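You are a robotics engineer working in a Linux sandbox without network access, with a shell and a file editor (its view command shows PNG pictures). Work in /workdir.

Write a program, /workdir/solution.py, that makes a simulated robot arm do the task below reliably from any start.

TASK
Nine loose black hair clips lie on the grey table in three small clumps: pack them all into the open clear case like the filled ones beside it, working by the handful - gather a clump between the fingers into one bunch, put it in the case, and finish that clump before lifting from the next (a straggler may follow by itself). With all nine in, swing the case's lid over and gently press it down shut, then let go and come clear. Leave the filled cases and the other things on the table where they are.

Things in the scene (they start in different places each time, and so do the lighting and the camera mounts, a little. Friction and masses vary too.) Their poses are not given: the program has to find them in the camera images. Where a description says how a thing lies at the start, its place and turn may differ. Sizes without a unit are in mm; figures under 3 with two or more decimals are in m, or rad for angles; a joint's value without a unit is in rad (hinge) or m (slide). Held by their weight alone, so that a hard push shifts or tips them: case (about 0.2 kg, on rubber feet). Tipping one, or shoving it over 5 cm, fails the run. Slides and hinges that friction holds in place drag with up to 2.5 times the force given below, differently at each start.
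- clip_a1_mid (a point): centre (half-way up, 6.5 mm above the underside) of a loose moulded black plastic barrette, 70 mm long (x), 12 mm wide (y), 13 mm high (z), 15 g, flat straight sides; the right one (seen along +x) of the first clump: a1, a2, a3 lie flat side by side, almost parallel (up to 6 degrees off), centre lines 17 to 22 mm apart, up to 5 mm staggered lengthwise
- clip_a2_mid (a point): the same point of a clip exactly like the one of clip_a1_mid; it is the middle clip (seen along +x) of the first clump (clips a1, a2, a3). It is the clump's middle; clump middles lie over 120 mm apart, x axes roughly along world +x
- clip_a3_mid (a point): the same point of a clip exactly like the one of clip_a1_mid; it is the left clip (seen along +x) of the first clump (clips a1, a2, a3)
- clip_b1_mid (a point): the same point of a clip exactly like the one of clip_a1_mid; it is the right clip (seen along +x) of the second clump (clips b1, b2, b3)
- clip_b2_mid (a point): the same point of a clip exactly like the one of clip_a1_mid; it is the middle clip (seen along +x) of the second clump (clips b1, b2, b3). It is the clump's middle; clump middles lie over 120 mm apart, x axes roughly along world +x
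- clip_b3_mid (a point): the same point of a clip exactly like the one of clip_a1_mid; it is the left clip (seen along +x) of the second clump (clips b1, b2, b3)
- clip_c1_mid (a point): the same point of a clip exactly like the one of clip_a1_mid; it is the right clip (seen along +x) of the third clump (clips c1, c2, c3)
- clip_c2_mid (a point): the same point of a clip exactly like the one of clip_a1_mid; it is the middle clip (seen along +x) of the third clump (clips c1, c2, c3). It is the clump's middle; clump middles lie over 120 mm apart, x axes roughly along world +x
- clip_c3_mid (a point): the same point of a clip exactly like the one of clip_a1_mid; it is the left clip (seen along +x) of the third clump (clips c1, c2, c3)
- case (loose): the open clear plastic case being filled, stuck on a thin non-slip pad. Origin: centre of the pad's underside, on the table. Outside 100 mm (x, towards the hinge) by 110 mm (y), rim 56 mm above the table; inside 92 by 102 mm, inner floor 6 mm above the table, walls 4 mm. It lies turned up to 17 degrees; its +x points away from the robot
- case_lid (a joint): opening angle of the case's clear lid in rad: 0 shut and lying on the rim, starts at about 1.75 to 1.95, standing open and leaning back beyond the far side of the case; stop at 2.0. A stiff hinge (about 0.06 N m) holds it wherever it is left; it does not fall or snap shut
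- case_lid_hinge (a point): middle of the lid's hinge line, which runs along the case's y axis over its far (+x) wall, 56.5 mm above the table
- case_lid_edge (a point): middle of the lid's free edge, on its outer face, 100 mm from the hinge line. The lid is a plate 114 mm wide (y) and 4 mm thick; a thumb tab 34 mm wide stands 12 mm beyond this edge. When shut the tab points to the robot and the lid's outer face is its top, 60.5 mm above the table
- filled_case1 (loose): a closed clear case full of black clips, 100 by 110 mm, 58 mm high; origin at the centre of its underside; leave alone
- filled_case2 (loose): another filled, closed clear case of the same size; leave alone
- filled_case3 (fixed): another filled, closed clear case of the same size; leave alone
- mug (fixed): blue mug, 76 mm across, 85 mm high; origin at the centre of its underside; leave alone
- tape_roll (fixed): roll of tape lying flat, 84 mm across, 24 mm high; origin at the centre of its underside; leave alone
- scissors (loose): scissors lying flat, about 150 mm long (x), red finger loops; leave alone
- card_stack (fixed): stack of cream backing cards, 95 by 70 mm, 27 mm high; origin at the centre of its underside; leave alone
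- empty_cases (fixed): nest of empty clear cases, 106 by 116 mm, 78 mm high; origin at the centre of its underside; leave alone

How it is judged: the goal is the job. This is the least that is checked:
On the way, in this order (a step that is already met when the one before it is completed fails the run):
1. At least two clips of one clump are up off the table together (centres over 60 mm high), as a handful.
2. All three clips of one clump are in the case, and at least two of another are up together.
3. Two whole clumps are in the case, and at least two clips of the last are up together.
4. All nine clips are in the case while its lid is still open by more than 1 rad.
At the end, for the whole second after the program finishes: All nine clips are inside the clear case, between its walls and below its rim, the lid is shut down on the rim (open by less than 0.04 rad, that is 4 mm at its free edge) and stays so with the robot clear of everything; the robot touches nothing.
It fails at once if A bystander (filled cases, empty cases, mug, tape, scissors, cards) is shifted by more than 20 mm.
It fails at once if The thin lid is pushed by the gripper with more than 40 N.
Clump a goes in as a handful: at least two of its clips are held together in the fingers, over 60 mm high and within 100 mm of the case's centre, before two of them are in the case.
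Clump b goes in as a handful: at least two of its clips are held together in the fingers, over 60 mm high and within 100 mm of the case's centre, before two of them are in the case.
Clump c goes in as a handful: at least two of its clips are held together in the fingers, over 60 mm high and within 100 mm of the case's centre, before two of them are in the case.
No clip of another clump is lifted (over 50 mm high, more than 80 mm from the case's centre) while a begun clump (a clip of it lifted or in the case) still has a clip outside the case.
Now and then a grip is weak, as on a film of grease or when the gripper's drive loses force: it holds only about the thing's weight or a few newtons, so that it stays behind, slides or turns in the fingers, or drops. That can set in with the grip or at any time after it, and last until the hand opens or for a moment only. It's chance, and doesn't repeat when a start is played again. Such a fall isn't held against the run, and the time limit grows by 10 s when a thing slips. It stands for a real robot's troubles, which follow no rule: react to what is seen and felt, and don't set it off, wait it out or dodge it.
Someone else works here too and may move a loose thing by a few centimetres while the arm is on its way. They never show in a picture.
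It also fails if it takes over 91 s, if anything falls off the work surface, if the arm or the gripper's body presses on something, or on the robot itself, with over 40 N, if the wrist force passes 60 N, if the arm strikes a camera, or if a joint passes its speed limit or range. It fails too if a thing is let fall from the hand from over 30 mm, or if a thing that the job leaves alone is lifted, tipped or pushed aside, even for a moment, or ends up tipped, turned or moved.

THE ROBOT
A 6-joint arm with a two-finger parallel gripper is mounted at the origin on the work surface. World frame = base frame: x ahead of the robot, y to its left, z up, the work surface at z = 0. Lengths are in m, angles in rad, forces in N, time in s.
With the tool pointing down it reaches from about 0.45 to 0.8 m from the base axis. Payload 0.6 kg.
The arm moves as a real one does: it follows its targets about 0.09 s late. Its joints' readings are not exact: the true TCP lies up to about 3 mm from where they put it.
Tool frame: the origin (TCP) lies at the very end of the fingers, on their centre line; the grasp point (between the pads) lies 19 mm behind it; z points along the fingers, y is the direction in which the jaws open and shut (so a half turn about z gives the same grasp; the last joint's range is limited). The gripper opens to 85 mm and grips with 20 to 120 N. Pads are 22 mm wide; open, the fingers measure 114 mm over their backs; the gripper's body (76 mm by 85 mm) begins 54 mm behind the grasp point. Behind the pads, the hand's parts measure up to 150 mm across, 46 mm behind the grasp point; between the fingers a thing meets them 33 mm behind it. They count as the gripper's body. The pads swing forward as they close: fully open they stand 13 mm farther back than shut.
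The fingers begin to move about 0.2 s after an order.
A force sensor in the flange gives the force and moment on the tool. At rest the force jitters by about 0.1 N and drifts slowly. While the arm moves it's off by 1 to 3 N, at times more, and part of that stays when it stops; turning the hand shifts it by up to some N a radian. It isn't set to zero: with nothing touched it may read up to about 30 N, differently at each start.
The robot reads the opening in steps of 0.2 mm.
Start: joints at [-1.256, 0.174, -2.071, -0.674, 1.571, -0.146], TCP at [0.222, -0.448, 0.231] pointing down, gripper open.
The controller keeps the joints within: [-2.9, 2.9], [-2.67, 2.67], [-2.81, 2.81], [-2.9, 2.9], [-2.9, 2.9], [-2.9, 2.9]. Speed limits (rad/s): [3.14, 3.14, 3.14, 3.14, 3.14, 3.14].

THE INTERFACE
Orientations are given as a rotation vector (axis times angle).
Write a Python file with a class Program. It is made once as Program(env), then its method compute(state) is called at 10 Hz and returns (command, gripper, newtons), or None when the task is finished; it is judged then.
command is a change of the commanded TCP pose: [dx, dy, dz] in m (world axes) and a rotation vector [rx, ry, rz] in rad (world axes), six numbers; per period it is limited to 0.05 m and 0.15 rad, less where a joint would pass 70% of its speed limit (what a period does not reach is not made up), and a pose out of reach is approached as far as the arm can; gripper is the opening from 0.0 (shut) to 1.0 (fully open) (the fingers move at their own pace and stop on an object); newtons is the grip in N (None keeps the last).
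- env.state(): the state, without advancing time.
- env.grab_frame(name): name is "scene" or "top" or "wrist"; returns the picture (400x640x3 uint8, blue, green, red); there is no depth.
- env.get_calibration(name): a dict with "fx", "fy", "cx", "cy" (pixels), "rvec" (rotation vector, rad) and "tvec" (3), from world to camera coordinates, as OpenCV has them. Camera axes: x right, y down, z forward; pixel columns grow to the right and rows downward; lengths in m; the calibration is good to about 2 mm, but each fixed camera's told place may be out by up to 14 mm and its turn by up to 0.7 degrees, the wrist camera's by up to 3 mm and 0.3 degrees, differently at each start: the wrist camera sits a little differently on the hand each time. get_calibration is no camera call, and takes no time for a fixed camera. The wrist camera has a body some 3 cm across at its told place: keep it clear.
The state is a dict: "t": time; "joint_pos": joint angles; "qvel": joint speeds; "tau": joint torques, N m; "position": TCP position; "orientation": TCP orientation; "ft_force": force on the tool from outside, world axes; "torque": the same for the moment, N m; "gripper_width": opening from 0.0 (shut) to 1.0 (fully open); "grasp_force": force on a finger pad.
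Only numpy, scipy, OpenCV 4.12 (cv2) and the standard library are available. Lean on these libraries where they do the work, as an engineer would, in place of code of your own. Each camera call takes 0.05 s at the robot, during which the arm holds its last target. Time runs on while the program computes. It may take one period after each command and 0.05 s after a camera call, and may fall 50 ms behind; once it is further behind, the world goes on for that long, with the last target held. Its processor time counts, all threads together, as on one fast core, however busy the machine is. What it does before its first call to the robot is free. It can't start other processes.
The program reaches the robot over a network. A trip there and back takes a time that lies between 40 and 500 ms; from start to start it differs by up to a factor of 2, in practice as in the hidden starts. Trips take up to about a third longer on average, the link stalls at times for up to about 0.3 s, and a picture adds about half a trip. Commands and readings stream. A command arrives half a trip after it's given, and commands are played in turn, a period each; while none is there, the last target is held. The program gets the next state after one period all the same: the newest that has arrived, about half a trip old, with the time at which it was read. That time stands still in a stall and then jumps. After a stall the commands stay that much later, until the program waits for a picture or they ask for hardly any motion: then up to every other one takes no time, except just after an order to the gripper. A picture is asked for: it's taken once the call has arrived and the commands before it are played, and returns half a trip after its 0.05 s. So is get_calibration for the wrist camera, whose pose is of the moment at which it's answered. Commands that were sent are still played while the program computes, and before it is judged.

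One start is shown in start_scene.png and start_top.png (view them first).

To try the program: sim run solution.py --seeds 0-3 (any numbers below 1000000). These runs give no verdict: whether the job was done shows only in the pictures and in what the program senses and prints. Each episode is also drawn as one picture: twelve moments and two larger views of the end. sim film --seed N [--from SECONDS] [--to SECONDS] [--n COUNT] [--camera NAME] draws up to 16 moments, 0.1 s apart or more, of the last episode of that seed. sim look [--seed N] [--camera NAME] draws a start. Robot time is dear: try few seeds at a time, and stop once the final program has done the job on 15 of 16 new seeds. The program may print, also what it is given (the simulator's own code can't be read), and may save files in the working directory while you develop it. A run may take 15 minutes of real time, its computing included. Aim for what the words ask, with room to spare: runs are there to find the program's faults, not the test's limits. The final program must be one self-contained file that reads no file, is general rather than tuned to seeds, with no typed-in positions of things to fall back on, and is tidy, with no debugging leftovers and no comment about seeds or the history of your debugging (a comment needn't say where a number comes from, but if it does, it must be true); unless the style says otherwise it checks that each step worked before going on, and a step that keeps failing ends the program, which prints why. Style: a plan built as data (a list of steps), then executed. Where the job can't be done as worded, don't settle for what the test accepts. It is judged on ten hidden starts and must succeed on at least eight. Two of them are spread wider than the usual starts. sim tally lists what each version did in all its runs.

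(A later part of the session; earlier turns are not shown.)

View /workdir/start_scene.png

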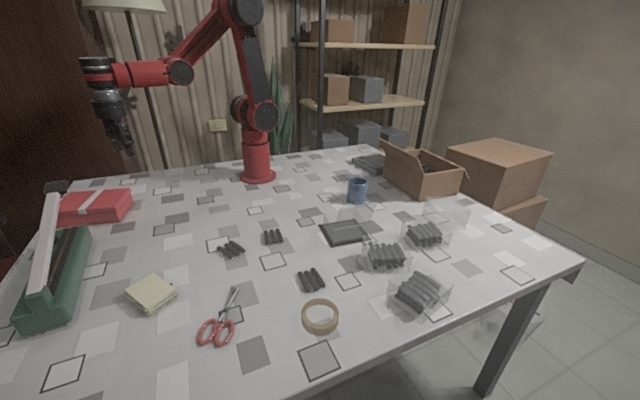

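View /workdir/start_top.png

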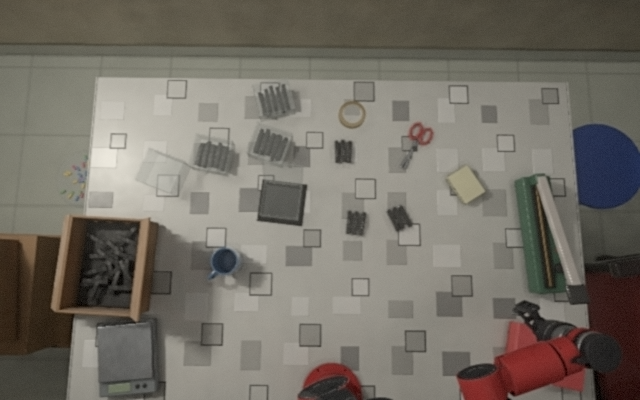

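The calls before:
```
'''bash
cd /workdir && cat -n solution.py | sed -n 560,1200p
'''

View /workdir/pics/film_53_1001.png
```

```text
   560	        legs = np.max([np.linalg.norm(np.diff(path[:, :3], axis=0), axis=1) / speed,
   561	                       np.linalg.norm(np.diff(path[:, 3:], axis=0), axis=1) / 1.1,
   562	                       abs(np.diff(solve_arm(path)[0], axis=0)).max(1) / 1.5], 0)
   563	        times = np.append(0, np.cumsum(legs + 1e-6))
   564	        ticks = np.linspace(0, times[-1], int(np.ceil(times[-1] / PERIOD)) + 1)[1:]
   565	        recent, finished = [self.pose] * 3, True
   566	        for tick in ticks:
   567	            if interrupt and interrupt():
   568	                finished = False
   569	                break
   570	            recent = recent[1:] + [np.array([np.interp(tick, times, column) for column in path.T])]
   571	            yield self.command(np.mean(recent, 0))
   572	        for _ in range(2):
   573	            recent = recent[1:] + recent[-1:]
   574	            yield self.command(np.mean(recent, 0))
   575	        return finished
   576	
   577	    def move_to_height(self, z, speed=0.2, interrupt=None):
   578	        return (yield from self.move([(*self.pose[:2], z, *self.pose[3:])], speed, interrupt))
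   579	
   580	    def settle(self):
   581	        """Wait until the arm stands at its target; adopt its pose if it stands elsewhere."""
   582	        still = 0
   583	        for _ in range(25):
   584	            before = self.state["t"]
   585	            yield np.zeros(6)
   586	            if self.state["t"] == before:
   587	                continue
   588	            here = np.append(self.state["position"][:2], self.height)
   589	            still = still + 1 if abs(self.state["qvel"]).max() < 0.03 else 0
   590	            if still and np.linalg.norm(here - self.pose[:3]) < 0.0012:
   591	                return
   592	            if still >= 8:
   593	                yaw, pitch, _ = Rotation.from_rotvec(self.state["orientation"]).as_euler("ZYX")
   594	                self.pose = np.array([*here, yaw, -pitch])
   595	                return
   596	
   597	    def feel_down(self, lowest, careful_below, force, interrupt=None, max_lead=0.006):
   598	        """Descend until something pushes back; returns that height, or None at the lowest one.
   599	
   600	        The target never leads the arm by much, which bounds the force whatever the link's delay.
   601	        """
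   602	        unloaded = self.state["ft_force"][2]
   603	        for _ in range(120):
   604	            if self.state["ft_force"][2] - unloaded > force:
   605	                touched = self.height
   606	                yield self.command(np.array([*self.pose[:2], touched, *self.pose[3:]]))
   607	                return touched
   608	            if self.height < lowest + 0.001 or interrupt and interrupt():
   609	                return None
   610	            step, lead = (max_lead / 2.2, max_lead) if self.pose[2] > careful_below else (0.001, 0.0022)
   611	            z = min(self.pose[2], max(self.pose[2] - step, self.height - lead, lowest))
   612	            yield self.command(np.array([*self.pose[:2], z, *self.pose[3:]]))
   613	        raise StepFailed("the arm does not follow downwards")
   614	
   615	    def set_gap(self, gap):
   616	        """Open or close the fingers and wait until they stop."""
   617	        self.gap_order, start = gap, self.gap
   618	        for _ in range(10):
   619	            yield np.zeros(6)
   620	            if abs(self.gap - start) > 0.001:
   621	                break
   622	        yield from self.fingers_at_rest()
   623	
   624	    def fingers_at_rest(self):
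   625	        steady = 0
   626	        for _ in range(20):
   627	            if steady >= 2 or abs(self.gap - self.gap_order) < 0.0012:
   628	                return
   629	            before, then = self.gap, self.state["t"]
   630	            yield np.zeros(6)
   631	            if self.state["t"] > then:
   632	                steady = steady + 1 if abs(self.gap - before) < 0.0005 else 0
   633	
   634	    def top_view(self):
   635	        calibration = self.env.get_calibration("top")
   636	        return View(self.env.grab_frame("top"), calibration, *camera_pose(calibration))
   637	
   638	    def wrist_view(self):
   639	        """A wrist picture, for when the arm stands still, with fingers and held clips masked."""
   640	        image = self.env.grab_frame("wrist")
   641	        self.state = self.env.state()
   642	        tool, tcp = self.tool_axes(), np.append(self.state["position"][:2], self.height)
   643	        view = View(image, self.calibration, tool @ self.camera_axes, tool @ self.camera_origin + tcp)
   644	        finger = np.vstack([finger_outline(self.gap),
   645	                            [(x, self.gap / 2, -0.05) for x in (-0.015, 0.015)]])
   646	        for side in (1, -1):
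   647	            view.cover(finger * (1, side, 1) @ tool.T + tcp)
   648	        if self.clips_held():
   649	            bunch = list(product((-0.045, 0.045), (-self.gap / 2, self.gap / 2), (-0.012, 0.012)))
   650	            view.cover(bunch @ tool.T + tcp)
   651	        return view
   652	
   653	    def centre_camera(self):
   654	        """Correct the wrist camera's sideways place from where it sees the open fingers."""
   655	        view = self.wrist_view()
   656	        tcp = np.append(self.state["position"][:2], self.height)
   657	        self.camera_origin[1] -= measure_jaw_offset(view, self.tool_axes(), tcp, self.gap)
   658	
   659	
   660	# ---------------------------------------------------------------- the job
   661	
   662	Step = namedtuple("Step", "name action clump retry_from")
   663	Grasp = namedtuple("Grasp", "pose gap clips")
   664	
   665	
   666	class Clump:
   667	    def __init__(self, centre):
   668	        self.spots = [np.array(centre)] * 3     # where the clips still on the table are thought to be
   669	        self.maybe_inside = 0                   # clips that fell from the hand over the case
   670	        self.handful_done = False               # two or more have been held over the case together
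   671	        self.drags, self.put_back, self.miscounted = 0, False, False     # remedies already tried
   672	
   673	    def take_spot(self, near):
   674	        del self.spots[int(np.argmin([np.linalg.norm(spot - near[:2]) for spot in self.spots]))]
   675	
   676	
   677	class Program:
   678	    MAX_FAILURES = 6
   679	
   680	    def __init__(self, env):
   681	        self.robot = Robot(env)
   682	        self.top, self.case = None, None
   683	        self.clumps, self.filled, self.scissors = [], [], None
   684	        self.clips_in_view, self.grasp = [], None
   685	        self.held, self.packed, self.last_held_at = 0, 0, None
   686	        self.bunch_shift, self.bunch_drop = 0.0, 0.0    # how far the held clips lie ahead of and below the TCP
   687	        self.table_known, self.pile_is_tidy = False, True
   688	        self.commands = self.execute(self.build_plan())
   689	
   690	    def compute(self, state):
   691	        self.robot.state = state
   692	        if state["grasp_force"] > 1 and not self.grip_changed():
   693	            self.last_held_at = np.array(state["position"][:2])
   694	        command = next(self.commands, None)
   695	        if command is None:
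   696	            return None
   697	        return command, self.robot.gap_order / MAX_GAP, GRIP_FORCE
   698	
   699	    def build_plan(self):
   700	        """The list of steps.  Clumps are numbered from the one nearest the case outwards."""
   701	        plan = [Step("survey the table", self.survey, None, 0)]
   702	        for clump in range(3):
   703	            first = len(plan)
   704	            plan += [Step("find the clips", self.find, clump, first),
   705	                     Step("gather a handful", self.gather, clump, first),
   706	                     Step("carry it over the case", self.carry, clump, first),
   707	                     Step("put it in", self.put_in, clump, first),
   708	                     Step("see that the clump is finished", self.check_clump, clump, first)]
   709	        first = len(plan)
   710	        return plan + [Step("get behind the lid", self.reach_behind_lid, None, first),
   711	                       Step("swing the lid over", self.swing_lid, None, first),
   712	                       Step("press the lid shut", self.press_lid, None, first),
   713	                       Step("come clear", self.come_clear, None, first + 3)]
   714	
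   715	    def execute(self, plan):
   716	        """Run the steps in turn; one that fails sends the plan back to where it can be tried anew."""
   717	        index, failures = 0, [0] * len(plan)
   718	        while index < len(plan):
   719	            step = plan[index]
   720	            label = step.name if step.clump is None else f"clump {step.clump + 1}: {step.name}"
   721	            try:
   722	                yield from step.action() if step.clump is None else step.action(self.clumps[step.clump])
   723	                index += 1
   724	            except StepFailed as reason:
   725	                failures[index] += 1
   726	                print(f"{self.robot.state['t']:.1f} s, {label}: {reason}")
   727	                if failures[index] >= self.MAX_FAILURES:
   728	                    print(f"Giving up: '{label}' keeps failing.")
   729	                    yield from self.robot.move_to_height(OVER_LID_Z)
   730	                    return
   731	                index = step.retry_from
   732	        print(f"{self.robot.state['t']:.1f} s: {self.packed} clips packed and the lid shut.")
   733	
   734	    # ---- helpers
   735	
   736	    def at_case(self, x, y, z, tilt=TILT):
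   737	        """A hand pose given in the case's frame."""
   738	        return np.array([*to_world(self.case, (x, y)), z, self.case[2], tilt])
   739	
   740	    def tall_things(self):
   741	        return ([standing_box(self.case, *CASE_HALF, CASE_RIM), open_lid_box(self.case)]
   742	                + [standing_box(flat, *CASE_HALF, FILLED_HEIGHT) for flat in self.filled])
   743	
   744	    def route(self, goal):
   745	        """Waypoints to a pose, around the open lid if it is in the way."""
   746	        start = self.robot.pose
   747	        ends = to_local(self.case, [start[:2], goal[:2]])
   748	        side = np.sign(ends[abs(ends[:, 1]).argmax(), 1])
   749	        z = max(start[2], goal[2])
   750	        front, back = self.at_case(-0.01, side * 0.14, z), self.at_case(0.16, side * 0.15, z)
   751	        around = [front, back] if ends[0, 0] < ends[1, 0] else [back, front]
   752	        options = [[goal], [front, goal], [back, goal], around + [goal]]
   753	        outline = np.vstack([hand_outline(max(self.robot.gap, self.robot.gap_order)),
   754	                             list(product((-0.04, 0.04), (-0.02, 0.02), (0.0,)))])
   755	        lid = [open_lid_box(self.case)]
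   756	        room = [clearance(placed(outline, subdivide([start, *way], 10)[3:-3]), lid) for way in options]
   757	        return options[int(np.argmax(np.minimum(room, min(0.02, max(room) - 0.003))))]
   758	
   759	    def correct_survey(self, view):
   760	        """Shift all that the top camera saw onto the wrist camera's more exact view."""
   761	        error = measure_survey_error(self.top, view, self.robot.pose[:2] + (0.04, 0))
   762	        self.top = None
   763	        for flat in [self.case, *self.filled]:
   764	            flat[:2] += error
   765	        for clump in self.clumps:
   766	            clump.spots = [spot + error for spot in clump.spots]
   767	        if self.scissors is not None:
   768	            self.scissors = self.scissors + error
   769	
   770	    def look(self):
   771	        """Stand still, take a wrist picture and keep the case's pose up to date from it."""
   772	        yield from self.robot.settle()
   773	        view = self.robot.wrist_view()
   774	        if self.top is not None:
   775	            self.correct_survey(view)
   776	        case = measure_case(view, self.case)
   777	        if case is not None:
   778	            self.case = case
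   779	        return view, case is not None
   780	
   781	    def is_scissors(self, clip):
   782	        if self.scissors is None:
   783	            return False
   784	        along, across = abs(to_local(clip, self.scissors))
   785	        return along < 0.11 and across < 0.03
   786	
   787	    def spot_clips(self, view, clump, reach):
   788	        """Poses of this clump's clips in a wrist view, told from the other clumps' by their places."""
   789	        corners = np.array(list(product((-1, 1), repeat=2)))
   790	        for flat, half, top in [(self.case, MAT_HALF, 0.002), *[(f, CASE_HALF * 0.8, 0.05) for f in self.filled]]:
   791	            view.cover(np.array([(*xy, z) for xy in to_world(flat, corners * half) for z in (0, top)]))
   792	        clips = [clip for clip in measure_clips(view, np.mean(clump.spots, 0), reach)
   793	                 if not self.is_scissors(clip)]
   794	        owners = [(other, i) for other in self.clumps for i in range(len(other.spots))]
   795	        gate = np.array([reach + 0.02 if other is clump else 0.06 for other, _ in owners])
   796	        pairs = []
   797	        while clips:
   798	            distance = np.array([[np.linalg.norm(clip[:2] - other.spots[i]) for other, i in owners] for clip in clips])
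   799	            gain = np.where(distance < gate, 0.1 - distance ** 2, 0)
   800	            pairs = [pair for pair in zip(*linear_sum_assignment(gain, maximize=True)) if gain[pair] > 0]
   801	            surplus = set(range(len(clips))) - {row for row, _ in pairs}
   802	            doubtful = [i for i, clip in enumerate(clips) if touches_another(clip, clips)]
   803	            if not surplus or not doubtful or max(doubtful) < min(surplus):
   804	                break
   805	            del clips[max(doubtful)]            # one too many: the least clear is a neighbour's shadow
   806	        self.clips_in_view = clips
   807	        mine = []
   808	        for row, col in pairs:
   809	            if owners[col][0] is clump:
   810	                clump.spots[owners[col][1]] = clips[row][:2]
   811	                mine.append(clips[row])
   812	        return mine
   813	
   814	    def choose_grasp(self, clips):
   815	        """The grasp that gathers the most clips with room for the hand, or None."""
   816	        for count in range(len(clips), 0, -1):
   817	            fits = [self.fit_grasp(group) for group in combinations(clips, count)]
   818	            fits = [fit for fit in fits if fit]
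   819	            if fits:
   820	                return min(fits, key=lambda fit: fit[0])[1]
   821	        return None
   822	
   823	    def fit_grasp(self, group):
   824	        """(cost, grasp) for closing the fingers on these clips together, or None.
   825	
   826	        In a tight place the hand may shift along the clips, turn, open less or stand straighter.
   827	        """
< truncated lines 269-374 >
...lost > 0:
   934	            clump.spots += [self.last_held_at] * lost
   935	            if (abs(to_local(self.case, self.last_held_at)) < CASE_HALF + 0.04).all():
   936	                clump.maybe_inside += lost
   937	                self.pile_is_tidy = False
   938	            print(f"{self.robot.state['t']:.1f} s: {lost} of {self.held} clips slipped from the fingers")
   939	            self.held -= lost
   940	        if self.held == 0:
   941	            raise StepFailed("the hand is empty")
   942	
   943	    def carry_along(self, clump, plan_waypoints, speed=0.25):
   944	        """Move with clips in the hand, stopping to take note whenever one slips out."""
   945	        while not (yield from self.robot.move(plan_waypoints(), speed, self.grip_changed)):
   946	            yield from self.note_losses(clump)
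   947	        yield from self.note_losses(clump)
   948	
   949	    def release(self):
   950	        """Open just enough to let go."""
   951	        held_gap = self.robot.gap
   952	        yield from self.robot.set_gap(held_gap + 0.006)
   953	        if self.robot.gap < held_gap + 0.002:
   954	            raise StepFailed("the fingers do not open")
   955	        self.held = 0
   956	        yield from self.robot.wait(1)
   957	
   958	    # ---- steps
   959	
   960	    def survey(self):
   961	        view = self.top = self.robot.top_view()
   962	        strength, self.case = survey_case(view)
   963	        clumps = survey_clumps(view, self.case)
   964	        if strength < 0.2 or clumps[-1][0] < 0.2:
   965	            yield from self.robot.wait(2)
   966	            raise StepFailed("the case and three clumps are not all to be seen")
   967	        places = sorted((flat[:2] for _, flat in clumps), key=lambda xy: np.linalg.norm(xy - self.case[:2]))
   968	        self.clumps = [Clump(xy) for xy in places]
   969	        self.filled = [flat for strength, flat in survey_filled_cases(view) if strength > 0.29
   970	                       and min(np.linalg.norm(flat[:2] - xy) for xy in [self.case[:2], *places]) > 0.07][:4]
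   971	        self.scissors = survey_scissors(view)
   972	        self.robot.centre_camera()
   973	
   974	    def find(self, clump):
   975	        """Look for the clump's clips from above and choose a grasp, tidying them first if need be."""
   976	        robot = self.robot
   977	        if self.held:
   978	            return
   979	        if robot.pose[2] < CARRY_Z - 0.005:
   980	            yield from robot.move_to_height(CARRY_Z)
   981	        robot.gap_order = 0.07
   982	        for z, reach in ((LOOK_Z, 0.09), (0.21, 0.16)):
   983	            yield from robot.move(self.route(np.array([*(np.mean(clump.spots, 0) - (0.02, 0)), z, 0.0, TILT])))
   984	            view, _ = yield from self.look()
   985	            clips = self.spot_clips(view, clump, reach)
   986	            if len(clips) == len(clump.spots):
   987	                break
   988	        missing = len(clump.spots) - len(clips)
   989	        if 0 < missing <= clump.maybe_inside:
   990	            print(f"{robot.state['t']:.1f} s: {missing} fell over the case and are not outside it: counted as in")
   991	            self.packed += missing
   992	            clump.maybe_inside -= missing
   993	            clump.spots = [clip[:2] for clip in clips]
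   994	        elif not clips:
   995	            raise StepFailed("none is to be seen")
   996	        self.grasp = self.choose_grasp(clips)
   997	        if not clips or self.grasp and len(self.grasp.clips) == len(clips):
   998	            return
   999	        drag = self.plan_squaring(clips) or (self.grasp is None and self.plan_freeing(clips))
  1000	        if drag and (clump.drags < 3 or self.grasp is None):
  1001	            clump.drags += 1
  1002	            yield from self.drag(clump, *drag)
  1003	            raise StepFailed("they could not be gathered as they lay: slid one along the table")
  1004	
  1005	    def gather(self, clump):
  1006	        """Look again from close by, feel for the table, sweep the clips together and lift them."""
  1007	        robot = self.robot
  1008	        if self.held or self.grasp is None:
  1009	            return
  1010	        neighbours = [clip for clip in self.clips_in_view if not (self.grasp.clips == clip).all(1).any()]
  1011	        for _ in range(3):
  1012	            aimed = self.grasp
  1013	            robot.gap_order = aimed.gap
  1014	            viewpoint = to_world(aimed.pose[[0, 1, 3]], (-0.012, 0))
  1015	            above, hover = (np.array([*viewpoint, z, *aimed.pose[3:]]) for z in (CARRY_Z - 0.02, HOVER_Z))
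  1016	            yield from robot.move([above, hover] if robot.pose[2] > above[2] else [hover], 0.2)
  1017	            view, _ = yield from self.look()
  1018	            clips = self.spot_clips(view, clump, 0.08)
  1019	            self.clips_in_view += [old for old in neighbours
  1020	                                   if all(np.linalg.norm(old[:2] - new[:2]) > 0.008 for new in self.clips_in_view)]
  1021	            self.grasp = self.choose_grasp(clips)
  1022	            if self.grasp is None or len(self.grasp.clips) < len(aimed.clips):
  1023	                raise StepFailed("the clips are no longer as they were seen")
  1024	            if np.linalg.norm(self.grasp.pose[:2] - aimed.pose[:2]) < 0.012:
  1025	                break
  1026	        pose, gap, clips = self.grasp
  1027	        robot.gap_order = gap
  1028	        yield from robot.move([(*pose[:2], 0.018 - tip_height(gap, pose[4]), *pose[3:])], 0.1)
  1029	        yield from robot.settle()
  1030	
  1031	        on_table = -tip_height(robot.gap, robot.pose[4])
  1032	        doubt = 0.003 if self.table_known else 0.006
  1033	        touched = yield from robot.feel_down(on_table - 0.007, on_table + doubt, 3.0)
  1034	        if touched is None or touched > on_table + doubt:
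  1035	            raise StepFailed("the fingertips did not land on the table")
  1036	        robot.rezero(robot.table_z + touched - on_table)
  1037	        self.table_known = True
  1038	        grip_z = 0.0012 - tip_height(len(clips) * CLIP_WIDTH, robot.pose[4])
  1039	        yield robot.command(np.array([*robot.pose[:2], grip_z, *robot.pose[3:]]))
  1040	        yield from robot.set_gap(0.0)
  1041	        closed_to, count = robot.gap, robot.clips_held()
  1042	        side_by_side = 0 < count <= len(clump.spots) and abs(closed_to - count * CLIP_WIDTH) < 0.004
  1043	        if not side_by_side or count != len(clips) and not clump.miscounted:
  1044	            clump.miscounted = True
  1045	            yield from robot.set_gap(min(closed_to + 0.012, gap))
  1046	            raise StepFailed(f"the fingers closed to {closed_to * 1000:.0f} mm on what looked like {len(clips)}")
  1047	        self.held, self.last_held_at = count, robot.pose[:2].copy()
  1048	        for _ in range(count):
  1049	            clump.take_spot(robot.pose)
  1050	        along = to_local(robot.pose[[0, 1, 3]], clips[:, :2])[:, 0]
  1051	        self.bunch_shift, self.bunch_drop = (along.min() + along.max()) / 2, grip_z
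  1052	        yield from self.carry_along(clump, lambda: [(*pose[:2], HOVER_Z, *pose[3:])], 0.1)
  1053	
  1054	    def carry(self, clump):
  1055	        """Bring the bunch over the case, measuring the case first from beside it and then from above."""
  1056	        robot = self.robot
  1057	        if not self.held:
  1058	            return
  1059	        yield from self.carry_along(clump, lambda: [(*robot.pose[:2], CARRY_Z, *robot.pose[3:])], 0.2)
  1060	        side = np.sign(to_local(self.case, robot.pose[:2])[1])
  1061	        for x, y in ((-0.04, side * 0.14), (PLACE_X - self.bunch_shift, 0.0)):
  1062	            for attempt in range(4):
  1063	                if self.held == 1 and clump.spots and not clump.handful_done:
  1064	                    yield from self.lay_beside_fellow(clump)
  1065	                    raise StepFailed("a single clip is no handful: laid it beside another")
  1066	                z = CARRY_Z + 0.025 * attempt
  1067	                yield from self.carry_along(clump, lambda: self.route(self.at_case(x, y, z)))
  1068	                clump.handful_done |= y == 0 and self.held > 1
  1069	                expected = self.case
  1070	                _, seen = yield from self.look()
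  1071	                yield from self.note_losses(clump)
  1072	                if seen and (y or np.linalg.norm(self.case[:2] - expected[:2]) < 0.008):
  1073	                    break
  1074	            else:
  1075	                raise StepFailed("the case is not to be seen")
  1076	
  1077	    def lay_beside_fellow(self, clump):
  1078	        """Set the one clip in the hand down beside another of its clump, to take both together."""
  1079	        centre = np.mean(clump.spots, 0)
  1080	        aside = centre + (-0.04, 0.09 * np.sign(centre[1] - self.case[1]))     # so that the held clip hides none
  1081	        yield from self.carry_along(clump, lambda: self.route(np.array([*aside, LOOK_Z, 0.0, TILT])))
  1082	        view, _ = yield from self.look()
  1083	        fellows = self.spot_clips(view, clump, 0.13)
  1084	        things = [clip_box(clip) for clip in self.clips_in_view] + self.tall_things()
  1085	        held_clip = list(product(np.linspace(-0.036, 0.036, 5), (-0.007, 0.007), (0.0,)))
  1086	        outline = np.vstack([hand_outline(0.02), held_clip])
  1087	        places = [(*to_world(clip, (-self.bunch_shift, y)), clip[2])
  1088	                  for y in (-0.028, 0.028, -0.04, 0.04) for clip in fellows] or [(*aside, 0.0)]
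  1089	        pose = max((np.array([x, y, self.bunch_drop, yaw, TILT]) for x, y, yaw in places),
  1090	                   key=lambda option: min(clearance(placed(outline, option), things), 0.004))
  1091	        yield from self.set_down(clump, pose, 0.025)
  1092	
  1093	    def set_down(self, clump, pose, feel_from):
  1094	        """Lay what the hand holds on the table."""
  1095	        robot = self.robot
  1096	        above, low = (np.array([*pose[:2], z, *pose[3:]]) for z in (CARRY_Z, feel_from))
  1097	        yield from self.carry_along(clump, lambda: self.route(above) + [low], 0.2)
  1098	        yield from robot.settle()
  1099	        touched = yield from robot.feel_down(self.bunch_drop + 0.001, self.bunch_drop + 0.002, 3.0)
  1100	        if touched is not None:
  1101	            yield from robot.move_to_height(touched + 0.002)
  1102	        clump.spots += [pose[:2]] * self.held
  1103	        yield from self.release()
  1104	
  1105	    def put_in(self, clump):
  1106	        """Lower the bunch onto the floor or the pile and let go; part layers go to one side."""
  1107	        robot = self.robot
  1108	        if not self.held:
  1109	            return
  1110	        in_layer = self.packed % 3
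  1111	        y = {3: 0.0, 2: 0.007 if in_layer else -0.007, 1: (-0.015, 0.0, 0.015)[in_layer]}[self.held]
  1112	        pile = CASE_FLOOR + CLIP_HEIGHT * np.ceil(self.packed / 3)
  1113	        release_z = max(pile + self.bunch_drop + 0.002, LOWEST_RELEASE_Z + abs(y) / 3)
  1114	        yield from self.carry_along(
  1115	            clump, lambda: [self.at_case(PLACE_X - self.bunch_shift, y, CASE_RIM + 0.014)], 0.1)
  1116	        yield from robot.settle()
  1117	        lead = 0.009 if self.pile_is_tidy else 0.006
  1118	        touched = yield from robot.feel_down(release_z, release_z, 3.0, self.grip_changed, lead)
  1119	        while touched is None and self.grip_changed():
  1120	            yield from self.note_losses(clump)
  1121	            touched = yield from robot.feel_down(release_z, release_z, 3.0, self.grip_changed)
  1122	        too_high = min(release_z + 0.012, CASE_RIM - 0.006) if self.pile_is_tidy else CASE_RIM - 0.006
  1123	        if touched is not None and touched > too_high and not clump.put_back:
  1124	            clump.put_back = True
  1125	            yield from robot.move_to_height(CARRY_Z)
  1126	            yield from self.set_down(clump, self.grasp.pose, 0.04)
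  1127	            raise StepFailed("the bunch caught on something too soon: laid it back to grip it afresh")
  1128	        if touched is not None:
  1129	            self.pile_is_tidy = False
  1130	            yield from robot.move_to_height(touched + 0.002)
  1131	        count = self.held
  1132	        yield from self.release()
  1133	        self.packed += count
  1134	        yield from robot.move_to_height(CARRY_Z)
  1135	
  1136	    def check_clump(self, clump):
  1137	        yield from ()
  1138	        if clump.spots:
  1139	            raise StepFailed(f"{len(clump.spots)} of its clips are not yet in the case")
  1140	
  1141	    def reach_behind_lid(self):
  1142	        robot = self.robot
  1143	        yield from robot.move([(*robot.pose[:2], OVER_LID_Z, *robot.pose[3:]),
  1144	                               self.at_case(0.01, 0, OVER_LID_Z, TILT / 2)])
  1145	        _, seen = yield from self.look()
  1146	        if not seen:
  1147	            raise StepFailed("the case is not to be seen")
  1148	        robot.gap_order = 0.0
  1149	        yield from robot.move([self.at_case(0.125, 0, OVER_LID_Z, 0)])
  1150	        yield from robot.move([self.at_case(0.125, 0, 0.149, 0)], 0.1)
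  1151	        yield from robot.settle()
  1152	
  1153	    def swing_lid(self):
  1154	        """Push the lid over with the shut fingers.
  1155	
  1156	        They spiral in towards the hinge, so that their friction holds the light case down.
  1157	        """
  1158	        robot = self.robot
  1159	        angles = np.radians(np.linspace(90, 18, 13))
  1160	        radii = np.interp(angles, np.radians([55, 90]), [0.080, 0.091])
  1161	        path = [self.at_case(HINGE_X + PAD_HALF - r * np.cos(a), 0, HINGE_Z + r * np.sin(a), 0)
  1162	                for a, r in zip(angles, radii)]
  1163	        unloaded = robot.state["ft_force"]
  1164	        if not (yield from robot.move(path, 0.06, lambda: np.linalg.norm(robot.state["ft_force"] - unloaded) > 12)):
  1165	            raise StepFailed("the lid resists")
  1166	        yield from robot.settle()
  1167	
  1168	    def press_lid(self):
  1169	        """Press until the lid stops; the height at which it does tells whether it is shut."""
  1170	        robot = self.robot
  1171	        shut = LID_TOP - tip_height(0, 0)
  1172	        touched = yield from robot.feel_down(shut - 0.006, shut + 0.003, 5.0)
  1173	        if touched is None:
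  1174	            raise StepFailed("the fingers met no lid")
  1175	        if touched > shut + 0.002:
  1176	            raise StepFailed(f"the lid stops {(touched - shut) * 1000:.0f} mm short")
  1177	
  1178	    def come_clear(self):
  1179	        yield from self.robot.move_to_height(max(self.robot.pose[2], OVER_LID_Z))
  1180	        yield from self.robot.settle()
  1181	        if self.robot.height < OVER_LID_Z - 0.01:
  1182	            raise StepFailed("the hand did not rise")
```

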